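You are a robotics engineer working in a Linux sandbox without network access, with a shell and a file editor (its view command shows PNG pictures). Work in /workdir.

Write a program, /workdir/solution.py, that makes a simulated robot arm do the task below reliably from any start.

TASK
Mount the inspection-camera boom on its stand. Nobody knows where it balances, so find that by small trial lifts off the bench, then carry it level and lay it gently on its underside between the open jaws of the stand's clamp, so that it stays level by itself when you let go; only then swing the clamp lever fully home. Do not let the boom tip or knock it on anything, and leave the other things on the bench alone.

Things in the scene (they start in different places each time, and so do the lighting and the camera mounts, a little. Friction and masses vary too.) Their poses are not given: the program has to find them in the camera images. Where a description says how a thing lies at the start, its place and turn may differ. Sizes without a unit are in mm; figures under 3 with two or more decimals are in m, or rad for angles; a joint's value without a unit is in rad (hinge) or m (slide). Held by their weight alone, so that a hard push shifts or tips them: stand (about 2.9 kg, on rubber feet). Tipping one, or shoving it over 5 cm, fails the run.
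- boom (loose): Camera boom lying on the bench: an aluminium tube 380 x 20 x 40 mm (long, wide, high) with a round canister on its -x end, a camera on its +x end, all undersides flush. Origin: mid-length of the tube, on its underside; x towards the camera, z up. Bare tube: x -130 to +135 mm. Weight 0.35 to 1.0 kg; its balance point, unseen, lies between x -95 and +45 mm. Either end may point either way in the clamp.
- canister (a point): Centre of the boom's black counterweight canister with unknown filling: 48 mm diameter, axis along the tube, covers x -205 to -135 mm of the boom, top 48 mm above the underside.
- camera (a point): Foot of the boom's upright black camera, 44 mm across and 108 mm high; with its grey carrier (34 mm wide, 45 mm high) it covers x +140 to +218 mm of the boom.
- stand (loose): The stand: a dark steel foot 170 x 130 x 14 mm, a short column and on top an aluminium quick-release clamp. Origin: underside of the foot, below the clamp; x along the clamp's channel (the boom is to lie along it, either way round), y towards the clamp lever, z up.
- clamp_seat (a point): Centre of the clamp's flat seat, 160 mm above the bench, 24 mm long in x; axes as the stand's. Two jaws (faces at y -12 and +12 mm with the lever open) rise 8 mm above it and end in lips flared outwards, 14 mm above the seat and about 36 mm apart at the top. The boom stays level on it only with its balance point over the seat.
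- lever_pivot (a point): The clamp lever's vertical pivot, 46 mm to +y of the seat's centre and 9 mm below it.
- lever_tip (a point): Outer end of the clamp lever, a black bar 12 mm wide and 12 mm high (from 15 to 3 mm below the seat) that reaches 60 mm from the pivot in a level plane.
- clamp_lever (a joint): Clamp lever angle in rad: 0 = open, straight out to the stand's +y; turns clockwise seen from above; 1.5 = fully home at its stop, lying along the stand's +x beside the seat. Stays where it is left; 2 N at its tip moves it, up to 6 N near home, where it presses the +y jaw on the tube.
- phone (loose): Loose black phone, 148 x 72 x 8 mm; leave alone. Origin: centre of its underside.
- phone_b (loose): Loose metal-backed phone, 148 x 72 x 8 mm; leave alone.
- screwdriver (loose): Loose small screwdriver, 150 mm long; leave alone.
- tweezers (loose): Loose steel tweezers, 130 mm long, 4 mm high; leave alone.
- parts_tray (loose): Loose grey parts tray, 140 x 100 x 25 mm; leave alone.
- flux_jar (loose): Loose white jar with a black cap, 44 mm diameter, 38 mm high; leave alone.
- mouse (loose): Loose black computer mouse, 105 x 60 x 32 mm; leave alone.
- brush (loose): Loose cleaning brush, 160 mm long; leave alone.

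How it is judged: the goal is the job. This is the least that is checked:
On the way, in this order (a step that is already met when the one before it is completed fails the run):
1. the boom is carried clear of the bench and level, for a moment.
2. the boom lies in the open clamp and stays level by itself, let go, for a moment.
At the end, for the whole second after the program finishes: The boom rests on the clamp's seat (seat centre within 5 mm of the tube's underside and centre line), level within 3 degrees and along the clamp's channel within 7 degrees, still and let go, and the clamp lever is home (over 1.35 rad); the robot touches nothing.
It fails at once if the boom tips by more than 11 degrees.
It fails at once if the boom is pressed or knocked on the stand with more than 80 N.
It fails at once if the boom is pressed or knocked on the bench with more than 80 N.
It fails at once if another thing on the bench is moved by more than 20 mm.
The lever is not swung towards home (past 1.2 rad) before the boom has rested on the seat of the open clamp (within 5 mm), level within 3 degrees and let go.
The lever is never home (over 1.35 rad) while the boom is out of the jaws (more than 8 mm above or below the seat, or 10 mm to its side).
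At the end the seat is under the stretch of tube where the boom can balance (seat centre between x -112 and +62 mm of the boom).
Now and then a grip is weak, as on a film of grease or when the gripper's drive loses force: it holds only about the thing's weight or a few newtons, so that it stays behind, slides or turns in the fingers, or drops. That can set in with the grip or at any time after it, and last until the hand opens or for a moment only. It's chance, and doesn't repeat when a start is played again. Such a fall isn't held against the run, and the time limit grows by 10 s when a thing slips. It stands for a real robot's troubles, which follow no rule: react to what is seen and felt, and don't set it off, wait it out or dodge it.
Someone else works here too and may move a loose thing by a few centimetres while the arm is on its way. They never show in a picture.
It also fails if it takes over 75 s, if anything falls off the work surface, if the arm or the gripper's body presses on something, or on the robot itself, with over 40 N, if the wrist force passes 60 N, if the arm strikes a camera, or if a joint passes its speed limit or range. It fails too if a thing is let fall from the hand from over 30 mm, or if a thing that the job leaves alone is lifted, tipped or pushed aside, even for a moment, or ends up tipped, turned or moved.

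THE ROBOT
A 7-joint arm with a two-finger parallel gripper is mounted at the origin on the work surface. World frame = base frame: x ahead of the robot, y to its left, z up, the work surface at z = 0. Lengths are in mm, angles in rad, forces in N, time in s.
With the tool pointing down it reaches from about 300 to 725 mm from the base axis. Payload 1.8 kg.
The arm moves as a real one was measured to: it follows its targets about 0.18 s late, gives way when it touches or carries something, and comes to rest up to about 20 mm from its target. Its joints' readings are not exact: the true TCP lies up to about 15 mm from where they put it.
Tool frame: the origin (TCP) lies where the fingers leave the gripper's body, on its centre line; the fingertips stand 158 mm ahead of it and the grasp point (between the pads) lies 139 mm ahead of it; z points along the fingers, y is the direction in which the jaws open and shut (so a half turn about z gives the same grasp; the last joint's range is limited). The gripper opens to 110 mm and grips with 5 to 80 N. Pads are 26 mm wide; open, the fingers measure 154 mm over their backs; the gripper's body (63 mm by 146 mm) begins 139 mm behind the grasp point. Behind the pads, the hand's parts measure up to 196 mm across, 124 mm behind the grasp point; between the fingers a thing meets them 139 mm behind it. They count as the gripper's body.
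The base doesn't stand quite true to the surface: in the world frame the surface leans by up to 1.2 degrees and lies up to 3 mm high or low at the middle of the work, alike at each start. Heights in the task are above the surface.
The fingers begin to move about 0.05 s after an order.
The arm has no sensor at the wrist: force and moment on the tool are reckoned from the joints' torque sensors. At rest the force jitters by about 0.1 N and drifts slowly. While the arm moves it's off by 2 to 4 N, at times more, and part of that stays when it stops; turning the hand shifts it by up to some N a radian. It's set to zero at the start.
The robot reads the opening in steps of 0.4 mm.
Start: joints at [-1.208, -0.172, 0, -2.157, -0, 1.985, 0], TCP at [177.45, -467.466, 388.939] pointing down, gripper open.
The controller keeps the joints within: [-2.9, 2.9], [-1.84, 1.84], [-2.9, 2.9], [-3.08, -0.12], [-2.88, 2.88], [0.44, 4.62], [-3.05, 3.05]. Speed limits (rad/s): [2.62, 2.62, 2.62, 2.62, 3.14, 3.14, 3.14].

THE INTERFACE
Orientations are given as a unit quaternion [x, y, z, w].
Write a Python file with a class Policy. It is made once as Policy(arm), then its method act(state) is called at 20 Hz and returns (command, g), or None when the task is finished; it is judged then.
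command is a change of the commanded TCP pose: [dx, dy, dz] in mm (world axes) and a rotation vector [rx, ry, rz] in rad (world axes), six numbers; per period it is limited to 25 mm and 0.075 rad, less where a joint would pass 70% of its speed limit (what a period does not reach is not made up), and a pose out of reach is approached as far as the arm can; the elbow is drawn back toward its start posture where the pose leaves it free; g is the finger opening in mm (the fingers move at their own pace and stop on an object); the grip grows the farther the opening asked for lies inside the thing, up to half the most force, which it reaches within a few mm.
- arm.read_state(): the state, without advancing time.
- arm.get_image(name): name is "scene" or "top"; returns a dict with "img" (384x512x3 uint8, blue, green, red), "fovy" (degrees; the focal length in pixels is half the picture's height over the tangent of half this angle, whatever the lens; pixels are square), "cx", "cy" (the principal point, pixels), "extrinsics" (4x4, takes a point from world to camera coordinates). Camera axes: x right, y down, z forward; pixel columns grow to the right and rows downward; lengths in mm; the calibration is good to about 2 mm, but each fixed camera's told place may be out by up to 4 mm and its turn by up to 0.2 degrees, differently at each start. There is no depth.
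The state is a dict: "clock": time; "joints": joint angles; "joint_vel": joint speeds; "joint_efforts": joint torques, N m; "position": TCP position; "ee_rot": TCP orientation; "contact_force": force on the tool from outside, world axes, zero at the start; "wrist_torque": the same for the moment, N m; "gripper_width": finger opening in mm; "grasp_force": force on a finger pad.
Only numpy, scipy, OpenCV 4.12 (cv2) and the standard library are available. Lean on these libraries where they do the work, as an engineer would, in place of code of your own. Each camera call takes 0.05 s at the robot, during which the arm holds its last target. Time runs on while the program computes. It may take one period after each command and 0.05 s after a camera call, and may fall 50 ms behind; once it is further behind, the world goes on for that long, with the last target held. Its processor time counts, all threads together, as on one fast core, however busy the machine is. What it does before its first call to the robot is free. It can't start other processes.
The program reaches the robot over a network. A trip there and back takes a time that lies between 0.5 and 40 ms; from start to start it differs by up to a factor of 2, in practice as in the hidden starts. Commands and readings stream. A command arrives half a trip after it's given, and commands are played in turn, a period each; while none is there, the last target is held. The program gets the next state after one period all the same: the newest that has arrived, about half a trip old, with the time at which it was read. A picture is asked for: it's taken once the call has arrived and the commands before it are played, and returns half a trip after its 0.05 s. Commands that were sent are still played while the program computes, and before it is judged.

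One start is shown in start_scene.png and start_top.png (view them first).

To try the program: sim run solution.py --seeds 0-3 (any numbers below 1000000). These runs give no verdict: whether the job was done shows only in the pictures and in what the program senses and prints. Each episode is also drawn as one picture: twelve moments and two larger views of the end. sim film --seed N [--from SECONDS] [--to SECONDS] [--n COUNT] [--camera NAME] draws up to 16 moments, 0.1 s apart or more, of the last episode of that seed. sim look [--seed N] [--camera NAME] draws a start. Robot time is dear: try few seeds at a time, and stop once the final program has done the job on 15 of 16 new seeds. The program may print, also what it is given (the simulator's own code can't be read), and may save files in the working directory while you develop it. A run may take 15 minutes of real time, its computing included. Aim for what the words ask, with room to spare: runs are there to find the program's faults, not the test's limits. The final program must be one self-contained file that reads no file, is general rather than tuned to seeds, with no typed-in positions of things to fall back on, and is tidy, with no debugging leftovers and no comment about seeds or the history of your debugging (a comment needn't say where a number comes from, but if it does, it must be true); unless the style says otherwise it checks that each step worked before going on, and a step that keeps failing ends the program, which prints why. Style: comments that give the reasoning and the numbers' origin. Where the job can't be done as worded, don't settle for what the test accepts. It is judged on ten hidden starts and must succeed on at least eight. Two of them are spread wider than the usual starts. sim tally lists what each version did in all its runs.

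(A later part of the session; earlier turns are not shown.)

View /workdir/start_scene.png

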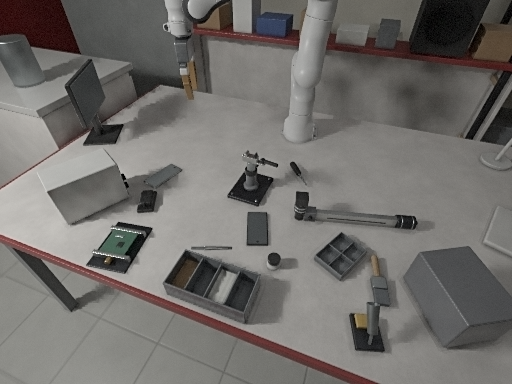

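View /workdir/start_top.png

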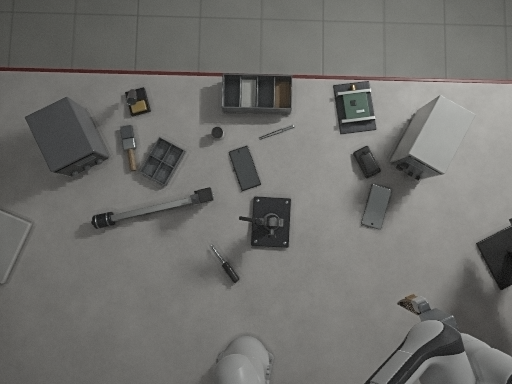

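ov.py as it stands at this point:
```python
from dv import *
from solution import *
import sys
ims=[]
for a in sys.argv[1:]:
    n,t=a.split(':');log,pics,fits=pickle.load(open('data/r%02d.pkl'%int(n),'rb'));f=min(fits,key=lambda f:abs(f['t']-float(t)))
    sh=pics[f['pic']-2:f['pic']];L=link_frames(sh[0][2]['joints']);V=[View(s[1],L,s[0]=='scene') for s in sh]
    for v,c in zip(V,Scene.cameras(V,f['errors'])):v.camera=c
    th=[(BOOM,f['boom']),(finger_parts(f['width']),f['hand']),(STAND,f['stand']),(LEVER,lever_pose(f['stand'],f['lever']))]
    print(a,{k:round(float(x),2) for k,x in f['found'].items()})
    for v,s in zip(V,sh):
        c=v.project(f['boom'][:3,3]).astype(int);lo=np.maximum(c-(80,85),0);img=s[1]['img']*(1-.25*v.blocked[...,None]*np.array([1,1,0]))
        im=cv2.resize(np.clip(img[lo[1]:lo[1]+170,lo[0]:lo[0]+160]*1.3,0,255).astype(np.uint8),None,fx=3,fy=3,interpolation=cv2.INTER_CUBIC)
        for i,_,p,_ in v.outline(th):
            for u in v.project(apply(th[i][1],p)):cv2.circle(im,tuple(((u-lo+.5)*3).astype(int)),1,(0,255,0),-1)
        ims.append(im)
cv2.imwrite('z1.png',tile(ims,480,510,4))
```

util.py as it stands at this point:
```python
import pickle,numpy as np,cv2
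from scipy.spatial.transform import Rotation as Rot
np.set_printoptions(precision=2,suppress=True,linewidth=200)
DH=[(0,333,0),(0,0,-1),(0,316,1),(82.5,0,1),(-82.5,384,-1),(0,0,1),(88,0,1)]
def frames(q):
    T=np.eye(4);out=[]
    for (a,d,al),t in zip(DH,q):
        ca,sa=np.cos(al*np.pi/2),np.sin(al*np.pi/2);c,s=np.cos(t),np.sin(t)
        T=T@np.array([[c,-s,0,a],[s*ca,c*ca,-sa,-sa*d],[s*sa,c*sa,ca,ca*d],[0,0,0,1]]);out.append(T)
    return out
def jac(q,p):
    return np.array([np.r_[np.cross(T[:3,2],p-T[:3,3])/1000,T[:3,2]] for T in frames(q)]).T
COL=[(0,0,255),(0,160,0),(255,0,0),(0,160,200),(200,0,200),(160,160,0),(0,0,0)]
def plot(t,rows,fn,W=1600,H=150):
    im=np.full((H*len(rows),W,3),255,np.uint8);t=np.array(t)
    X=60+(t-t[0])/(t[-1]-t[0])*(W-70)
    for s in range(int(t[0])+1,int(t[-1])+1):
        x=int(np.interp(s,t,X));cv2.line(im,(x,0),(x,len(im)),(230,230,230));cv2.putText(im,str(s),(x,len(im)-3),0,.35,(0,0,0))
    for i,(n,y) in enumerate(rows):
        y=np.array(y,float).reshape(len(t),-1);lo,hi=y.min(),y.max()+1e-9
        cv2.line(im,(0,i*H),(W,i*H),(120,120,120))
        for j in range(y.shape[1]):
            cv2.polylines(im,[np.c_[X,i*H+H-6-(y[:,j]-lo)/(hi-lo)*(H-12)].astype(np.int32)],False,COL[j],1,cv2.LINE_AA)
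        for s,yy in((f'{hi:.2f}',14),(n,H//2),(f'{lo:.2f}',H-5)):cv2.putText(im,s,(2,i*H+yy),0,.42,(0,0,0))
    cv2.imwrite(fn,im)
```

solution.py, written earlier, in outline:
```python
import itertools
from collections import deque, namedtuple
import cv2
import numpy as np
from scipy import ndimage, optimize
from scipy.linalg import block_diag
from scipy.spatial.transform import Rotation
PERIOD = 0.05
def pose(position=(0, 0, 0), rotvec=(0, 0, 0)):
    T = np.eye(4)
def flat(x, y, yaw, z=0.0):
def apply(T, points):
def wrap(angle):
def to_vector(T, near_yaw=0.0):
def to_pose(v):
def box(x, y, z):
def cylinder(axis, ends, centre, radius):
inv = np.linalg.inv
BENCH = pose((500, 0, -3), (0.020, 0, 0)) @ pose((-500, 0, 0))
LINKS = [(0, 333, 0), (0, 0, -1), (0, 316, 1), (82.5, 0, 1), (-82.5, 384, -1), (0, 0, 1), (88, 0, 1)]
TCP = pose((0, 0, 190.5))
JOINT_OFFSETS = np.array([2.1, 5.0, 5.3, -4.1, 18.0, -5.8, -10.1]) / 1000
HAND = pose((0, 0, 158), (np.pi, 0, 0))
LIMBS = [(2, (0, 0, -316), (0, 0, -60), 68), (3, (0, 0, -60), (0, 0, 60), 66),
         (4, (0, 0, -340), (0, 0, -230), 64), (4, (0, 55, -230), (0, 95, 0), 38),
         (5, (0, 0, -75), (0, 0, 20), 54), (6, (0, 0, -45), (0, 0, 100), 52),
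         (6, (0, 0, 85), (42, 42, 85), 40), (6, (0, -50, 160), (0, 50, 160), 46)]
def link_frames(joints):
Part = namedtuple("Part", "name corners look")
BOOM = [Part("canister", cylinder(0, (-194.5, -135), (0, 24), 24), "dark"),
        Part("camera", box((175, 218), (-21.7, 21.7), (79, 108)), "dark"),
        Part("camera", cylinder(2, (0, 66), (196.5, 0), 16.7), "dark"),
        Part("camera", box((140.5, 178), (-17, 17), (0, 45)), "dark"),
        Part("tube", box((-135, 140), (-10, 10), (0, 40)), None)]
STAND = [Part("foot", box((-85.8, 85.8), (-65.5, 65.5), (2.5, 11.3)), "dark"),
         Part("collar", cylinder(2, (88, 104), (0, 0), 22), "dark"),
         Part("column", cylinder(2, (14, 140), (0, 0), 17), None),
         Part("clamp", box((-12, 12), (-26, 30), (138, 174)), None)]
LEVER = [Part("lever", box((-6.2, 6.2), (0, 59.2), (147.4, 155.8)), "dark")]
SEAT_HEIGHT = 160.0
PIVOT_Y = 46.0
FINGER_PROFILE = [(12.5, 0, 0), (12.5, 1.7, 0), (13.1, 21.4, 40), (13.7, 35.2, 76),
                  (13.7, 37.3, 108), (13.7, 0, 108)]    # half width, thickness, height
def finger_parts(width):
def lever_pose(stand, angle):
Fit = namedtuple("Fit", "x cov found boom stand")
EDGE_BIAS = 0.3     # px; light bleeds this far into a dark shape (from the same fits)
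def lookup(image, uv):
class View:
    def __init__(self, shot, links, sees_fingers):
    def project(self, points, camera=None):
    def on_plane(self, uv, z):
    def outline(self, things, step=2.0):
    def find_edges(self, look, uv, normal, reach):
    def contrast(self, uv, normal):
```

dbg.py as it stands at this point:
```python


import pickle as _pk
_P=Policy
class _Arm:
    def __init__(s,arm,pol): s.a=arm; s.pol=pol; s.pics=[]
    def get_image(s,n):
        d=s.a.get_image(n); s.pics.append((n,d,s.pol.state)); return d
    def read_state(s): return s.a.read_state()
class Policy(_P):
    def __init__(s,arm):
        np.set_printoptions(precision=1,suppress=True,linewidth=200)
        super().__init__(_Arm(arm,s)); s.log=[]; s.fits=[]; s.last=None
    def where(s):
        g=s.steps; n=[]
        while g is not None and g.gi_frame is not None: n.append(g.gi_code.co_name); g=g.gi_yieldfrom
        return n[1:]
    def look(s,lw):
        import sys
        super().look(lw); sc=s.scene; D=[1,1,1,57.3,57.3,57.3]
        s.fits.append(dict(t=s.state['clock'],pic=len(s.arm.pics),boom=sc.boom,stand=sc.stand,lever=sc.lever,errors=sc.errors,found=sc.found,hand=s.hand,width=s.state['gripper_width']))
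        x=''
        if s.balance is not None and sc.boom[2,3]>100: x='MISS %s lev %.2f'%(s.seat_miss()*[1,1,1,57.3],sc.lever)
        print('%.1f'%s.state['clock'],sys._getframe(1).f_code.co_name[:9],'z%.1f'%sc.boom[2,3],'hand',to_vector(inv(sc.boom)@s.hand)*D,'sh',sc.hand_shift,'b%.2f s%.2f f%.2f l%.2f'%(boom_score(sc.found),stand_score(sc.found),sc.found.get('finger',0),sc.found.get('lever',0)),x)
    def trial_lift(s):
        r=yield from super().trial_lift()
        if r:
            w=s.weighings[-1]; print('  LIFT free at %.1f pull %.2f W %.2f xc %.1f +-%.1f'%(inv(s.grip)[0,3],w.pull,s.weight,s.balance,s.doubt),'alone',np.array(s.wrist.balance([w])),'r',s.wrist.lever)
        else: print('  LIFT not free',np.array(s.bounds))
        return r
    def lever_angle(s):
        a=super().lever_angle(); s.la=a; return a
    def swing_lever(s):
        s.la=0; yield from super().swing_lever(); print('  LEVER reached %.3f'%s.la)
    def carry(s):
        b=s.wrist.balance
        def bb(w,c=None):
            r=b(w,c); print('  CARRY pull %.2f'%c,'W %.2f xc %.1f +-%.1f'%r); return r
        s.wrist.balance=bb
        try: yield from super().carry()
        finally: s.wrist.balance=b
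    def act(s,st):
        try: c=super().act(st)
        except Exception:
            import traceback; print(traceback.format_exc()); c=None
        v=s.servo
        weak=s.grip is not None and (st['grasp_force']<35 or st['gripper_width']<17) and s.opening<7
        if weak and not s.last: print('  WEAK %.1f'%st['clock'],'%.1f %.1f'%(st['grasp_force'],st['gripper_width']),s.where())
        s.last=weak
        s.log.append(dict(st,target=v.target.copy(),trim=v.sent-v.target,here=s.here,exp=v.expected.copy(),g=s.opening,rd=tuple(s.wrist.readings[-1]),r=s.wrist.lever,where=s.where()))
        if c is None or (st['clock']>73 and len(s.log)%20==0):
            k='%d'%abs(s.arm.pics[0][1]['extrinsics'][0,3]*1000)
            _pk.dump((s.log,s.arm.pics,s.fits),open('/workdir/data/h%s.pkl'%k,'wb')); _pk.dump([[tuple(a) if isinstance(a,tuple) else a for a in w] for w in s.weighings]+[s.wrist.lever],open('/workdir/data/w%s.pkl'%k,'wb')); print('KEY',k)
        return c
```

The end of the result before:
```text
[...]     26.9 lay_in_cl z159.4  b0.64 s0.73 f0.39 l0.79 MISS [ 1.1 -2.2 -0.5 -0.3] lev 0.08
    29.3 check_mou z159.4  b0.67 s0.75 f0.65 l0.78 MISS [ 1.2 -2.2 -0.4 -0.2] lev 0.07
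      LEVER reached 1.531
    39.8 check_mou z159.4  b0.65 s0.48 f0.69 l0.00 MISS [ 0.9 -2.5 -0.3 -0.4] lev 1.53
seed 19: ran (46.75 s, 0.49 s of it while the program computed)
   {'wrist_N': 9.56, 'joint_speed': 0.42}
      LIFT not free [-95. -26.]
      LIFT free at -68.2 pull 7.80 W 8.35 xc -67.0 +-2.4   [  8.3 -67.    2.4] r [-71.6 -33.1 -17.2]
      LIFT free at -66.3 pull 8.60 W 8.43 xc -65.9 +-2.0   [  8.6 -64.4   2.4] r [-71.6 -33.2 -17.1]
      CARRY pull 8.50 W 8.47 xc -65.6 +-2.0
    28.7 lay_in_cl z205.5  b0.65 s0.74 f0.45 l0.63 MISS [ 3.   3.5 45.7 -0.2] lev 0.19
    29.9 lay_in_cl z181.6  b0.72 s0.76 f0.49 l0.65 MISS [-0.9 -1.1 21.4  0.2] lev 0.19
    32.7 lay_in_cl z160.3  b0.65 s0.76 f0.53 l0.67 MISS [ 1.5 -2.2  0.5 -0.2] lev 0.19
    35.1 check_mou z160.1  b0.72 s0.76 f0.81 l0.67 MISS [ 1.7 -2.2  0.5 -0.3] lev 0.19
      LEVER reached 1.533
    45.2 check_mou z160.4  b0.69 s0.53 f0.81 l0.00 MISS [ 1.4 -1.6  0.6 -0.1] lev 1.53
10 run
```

```bash
cd /workdir; grep -A28 "^seed 15" out.txt | grep -e lay_in -e trial; python3 ov.py 15:20.7 15:22.8 17:23.8 12:43.7; cat > a10.py <<'E'
from util import *
from solution import *
A=[];B=[]
for k in list(range(4,20)):
    log,pics,fits=pickle.load(open('data/r%02d.pkl'%k,'rb'));r=log[-1]['r']
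    f=np.array([l['rd'][0] for l in log]);m=np.array([l['rd'][1] for l in log]);R=np.array([l['rd'][2][:3,:3] for l in log]);N=m-np.cross(r,f);W=[l['where'] for l in log]
    ix=lambda c:[i for i,w in enumerate(W) if c(w,log[i])]
    e1=ix(lambda w,l:w[-2:]==['take_hold','wait'] and l['g']==32)[-8:];l1=ix(lambda w,l:w[-2:]==['trial_lift','wait'])[-10:]
    l2=ix(lambda w,l:w[:1]==['lay_in_clamp'] and l['here'][2]>193 and (w[-1] in('settle','touch_down')));e2=ix(lambda w,l:w[:1]==['release'] and l['g']>25 )
    e2=e2[:6]
    w=np.mean(f[ix(lambda w,l:w[:1]==['carry']),2])-f[:80,2].mean();L=(240-r[2])*w
    d=(N[l2].mean(0)-N[e2].mean(0))-(N[l1].mean(0)-N[e1].mean(0))
    M=lambda i:np.cross([0,0,L],(R[i].mean(0).T)[:,:2].T).T
    tilt=lambda i:np.cross([0,0,L],-R[i].mean(0)[2])
    d=d-(tilt(l2)-tilt(l1));print(k,len(l2),'%.0f'%L,d[:2]/w)
    A.append((M(l2)-M(l1))[:2]/w);B.append(d[:2]/w)
A=np.vstack(A);B=np.concatenate(B);x=np.linalg.lstsq(A,B,rcond=None)[0];print(x*1000,'mrad',B.std(),(B-A@x).std(),1000*np.sqrt(np.diag(inv(A.T@A)))*(B-A@x).std())
E
python3 a10.py
```

View /workdir/z1.png

```text
    9.7 trial_lif z11.1 hand [ -25.8    0.1   16.8   -0.1    0.8 -179.9] sh [-0.4  0.5  0. ] b0.69 s0.76 f0.66 l0.74 
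    16.3 trial_lif z12.1 hand [ -42.5   -0.    16.3   -0.    -0.5 -180. ] sh [-0.5  0.6  0. ] b0.70 s0.80 f0.73 l0.76 
    20.7 lay_in_cl z200.8 hand [ -42.5    0.2   18.8   -0.1   -1.9 -179.6] sh [-0.4 -0.8 -0.1] b0.50 s0.63 f0.46 l0.72 MISS [-0.1 -0.5 41.9 -1.5] lev 0.19
    22.8 lay_in_cl z182.2 hand [ -42.5    0.3   20.7   -0.     0.5 -179.9] sh [-0.3 -0.5  0.2] b0.52 s0.63 f0.59 l0.72 MISS [-0.6  3.  20.4  2.4] lev 0.19
    24.1 lay_in_cl z183.4 hand [-42.9   0.5  20.3   0.1   0.  180. ] sh [-0.2  0.1  0.3] b0.66 s0.65 f0.57 l0.72 MISS [-0.9  0.5 23.9 -0.7] lev 0.19
    25.2 lay_in_cl z183.3 hand [ -43.4    0.5   18.3    0.    -0.6 -180. ] sh [-0.1 -0.1  0.4] b0.62 s0.66 f0.61 l0.73 MISS [-1.6 -0.5 23.7 -0.5] lev 0.19
    28.2 lay_in_cl z159.9 hand [ -43.9    0.6   17.5    0.    -0.7 -180. ] sh [-0.1 -0.2  0.5] b0.59 s0.71 f0.56 l0.77 MISS [-0.5  0.7  0.  -0.2] lev 0.20
15:20.7 {'canister': 0.56, 'camera': 0.45, 'foot': 0.8, 'lever': 0.72, 'finger': 0.46}
15:22.8 {'canister': 0.55, 'camera': 0.49, 'foot': 0.81, 'lever': 0.72, 'finger': 0.59}
17:23.8 {'canister': 0.77, 'camera': 0.36, 'lever': 0.78, 'foot': 0.92, 'finger': 0.56}
12:43.7 {'finger': 0.74, 'camera': 0.73, 'canister': 0.82, 'foot': 0.9, 'lever': 0.32}
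4 26 719 [nan nan]
5 30 -440 [nan nan]
6 24 441 [nan nan]
7 25 675 [nan nan]
8 28 1251 [nan nan]
9 22 1659 [nan nan]
10 24 2854 [-11.25   7.82]
11 27 1639 [5.08 3.22]
12 26 2050 [0.   9.67]
13 29 1474 [-0.33  1.37]
14 26 1513 [ 0.48 -0.62]
15 76 2863 [4.27 6.82]
16 24 204 [-5.98 -0.01]
17 25 2573 [5.78 2.21]
18 26 1347 [ 5.63 -4.91]
19 24 2198 [-8.72  6.26]
[nan nan] mrad nan nan [nan nan]
/workdir/a10.py:12: RuntimeWarning: Mean of empty slice.
  d=(N[l2].mean(0)-N[e2].mean(0))-(N[l1].mean(0)-N[e1].mean(0))
numpy/_core/_methods.py:136: RuntimeWarning: invalid value encountered in divide
  ret = um.true_divide(
```

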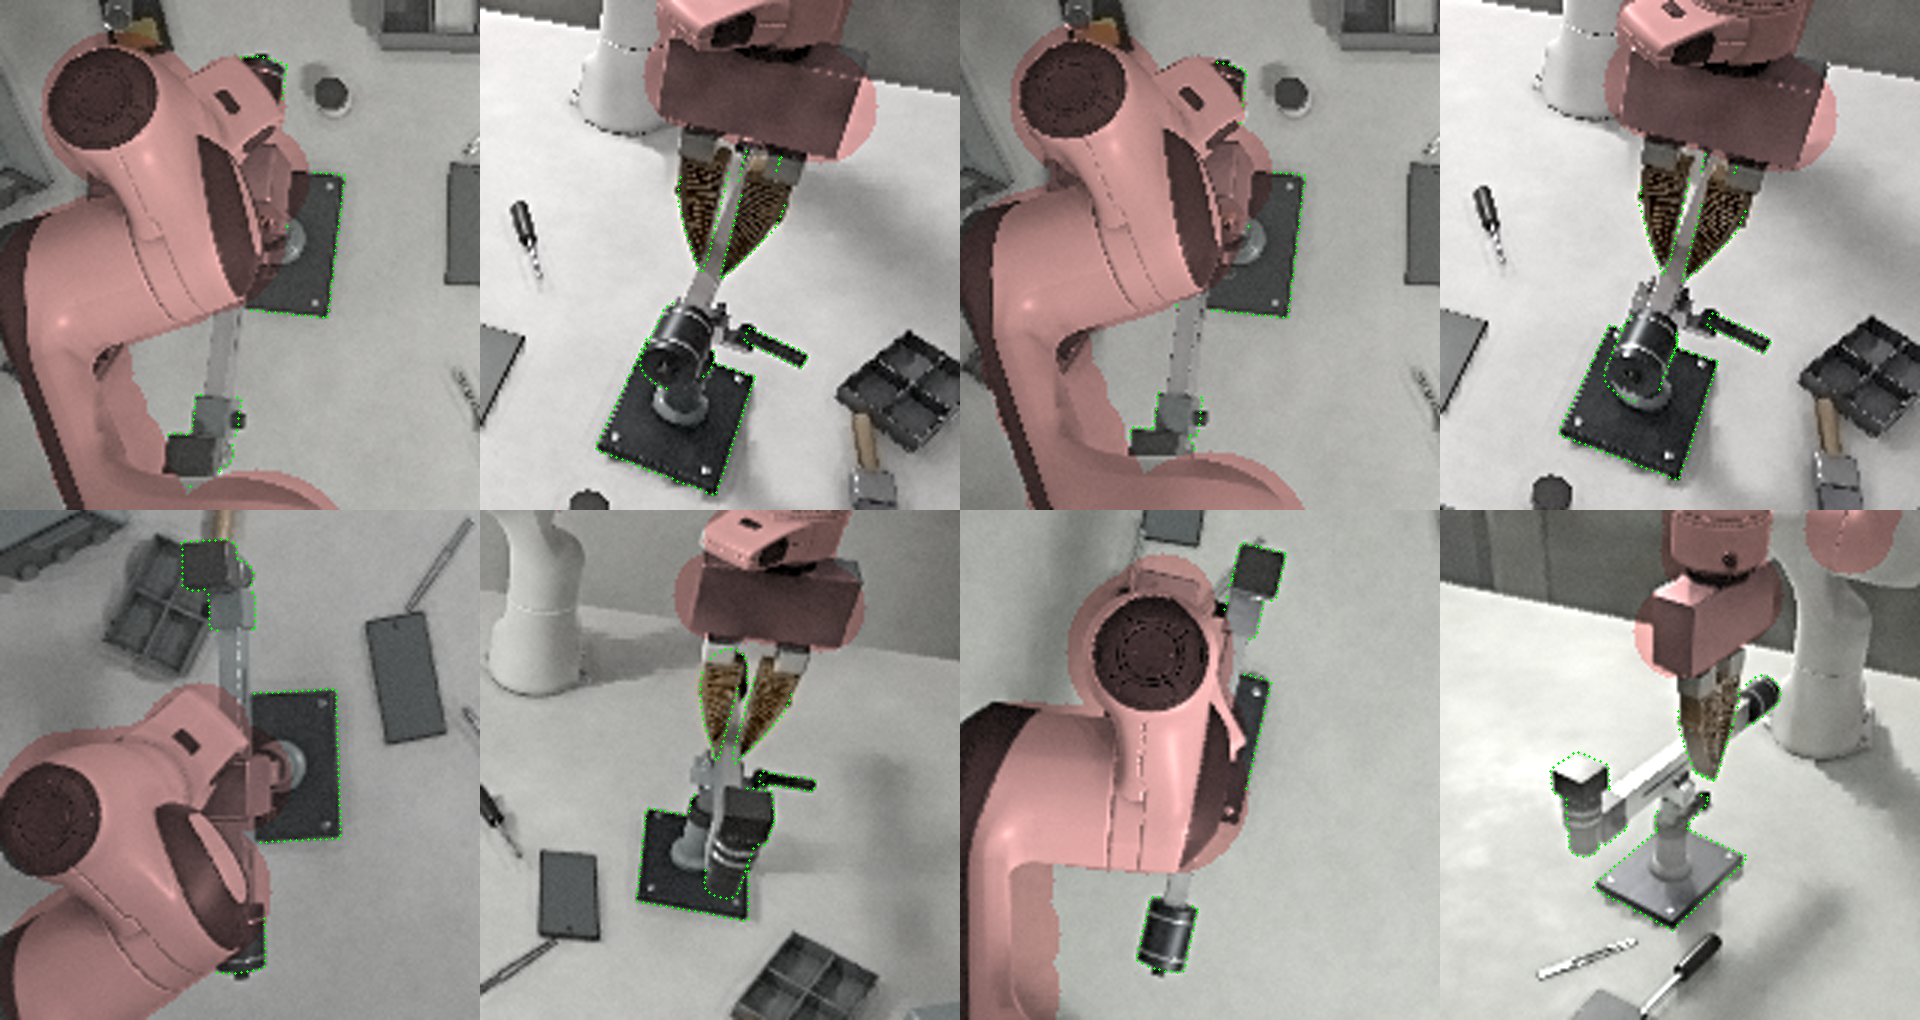

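```bash
cd /workdir; sed -i 's/range(4,20)/range(10,20)/' a10.py; python3 a10.py; cat >> a10.py <<'E'
# lateral residual in the trial lifts with the carried weight as truth
import re
txt=open('out.txt').read();A=[];B=[]
for k in range(10,20):
    Wc=float(re.search(r'CARRY pull (\S+)',txt[txt.index('seed %d:'%k):]).group(1))
    log,pics,fits=pickle.load(open('data/r%02d.pkl'%k,'rb'));key='%d'%abs(pics[0][1]['extrinsics'][0,3]*1000);*ws,r=pickle.load(open('data/w%s.pkl'%key,'rb'))
    for e,l,boom,pull in ws:
        T=inv(l[2]);o=apply(T@boom,(0,0,28));F=-T[:3,2]*Wc;c=apply(T@boom,(apply(inv(boom),l[2][:3,3])[0],0,28))
        miss=l[1]-e[1]-np.cross(c,F)-np.cross(r,l[0]-e[0]-F);s=np.hypot(1.5,.2*r[1]/Wc)
        row=np.cross(c-r,T[:3,:2].T)[:,0];sg=np.sign((T@boom)[1,1]);print(k,'%.1f'%(miss[0]/Wc),row,sg)
        A.append(np.r_[row,sg,1]/s);B.append(miss[0]/Wc/s)
A=np.array(A);B=np.array(B);x=np.linalg.lstsq(A,B,rcond=None)[0];print(x*[1000,1000,1,1],B.std(),(B-A@x).std(),np.sqrt(np.diag(inv(A.T@A)))*[1000,1000,1,1])
E
python3 a10.py | tail -26
```

```text
10 24 2854 [-11.25   7.82]
11 27 1639 [5.08 3.22]
12 26 2050 [0.   9.67]
13 29 1474 [-0.33  1.37]
14 26 1513 [ 0.48 -0.62]
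15 76 2863 [4.27 6.82]
16 24 204 [-5.98 -0.01]
17 25 2573 [5.78 2.21]
18 26 1347 [ 5.63 -4.91]
19 24 2198 [-8.72  6.26]
[8.15 7.55] mrad 5.448325678818442 4.776414227299235 [4.04 4.04]
19 24 2198 [-8.72  6.26]
[8.15 7.55] mrad 5.448325678818442 4.776414227299235 [4.04 4.04]
10 6.4 [301.06 109.36] 1.0
10 2.5 [302.26 107.44] 1.0
10 1.0 [301.24 107.64] 1.0
11 -0.7 [-139.6   202.09] -1.0
11 -0.5 [-138.17  201.34] -1.0
12 -4.2 [440.38  70.49] -1.0
12 -3.9 [440.16  69.5 ] -1.0
13 1.3 [169.65 144.5 ] -1.0
13 0.5 [169.24 144.6 ] -1.0
13 0.4 [168.87 144.68] -1.0
13 1.6 [168.47 144.88] -1.0
14 -1.1 [259.65 -71.55] -1.0
14 4.4 [259.67 -71.41] -1.0
15 1.9 [349.33  24.25] 1.0
15 3.2 [349.28  23.37] 1.0
16 -0.4 [-14.11  10.19] -1.0
16 1.0 [-13.12   9.71] -1.0
17 -8.9 [418.74  56.7 ] -1.0
17 -7.8 [418.56  56.44] -1.0
18 2.2 [195.41  99.58] 1.0
18 -1.0 [194.    99.64] 1.0
19 -0.1 [233.43  72.07] 1.0
19 0.2 [233.34  72.65] 1.0
[2.78 0.92 0.25 0.22] 0.7589299073847698 0.6881887901885053 [ 4.35 10.01  0.64  1.67]
```

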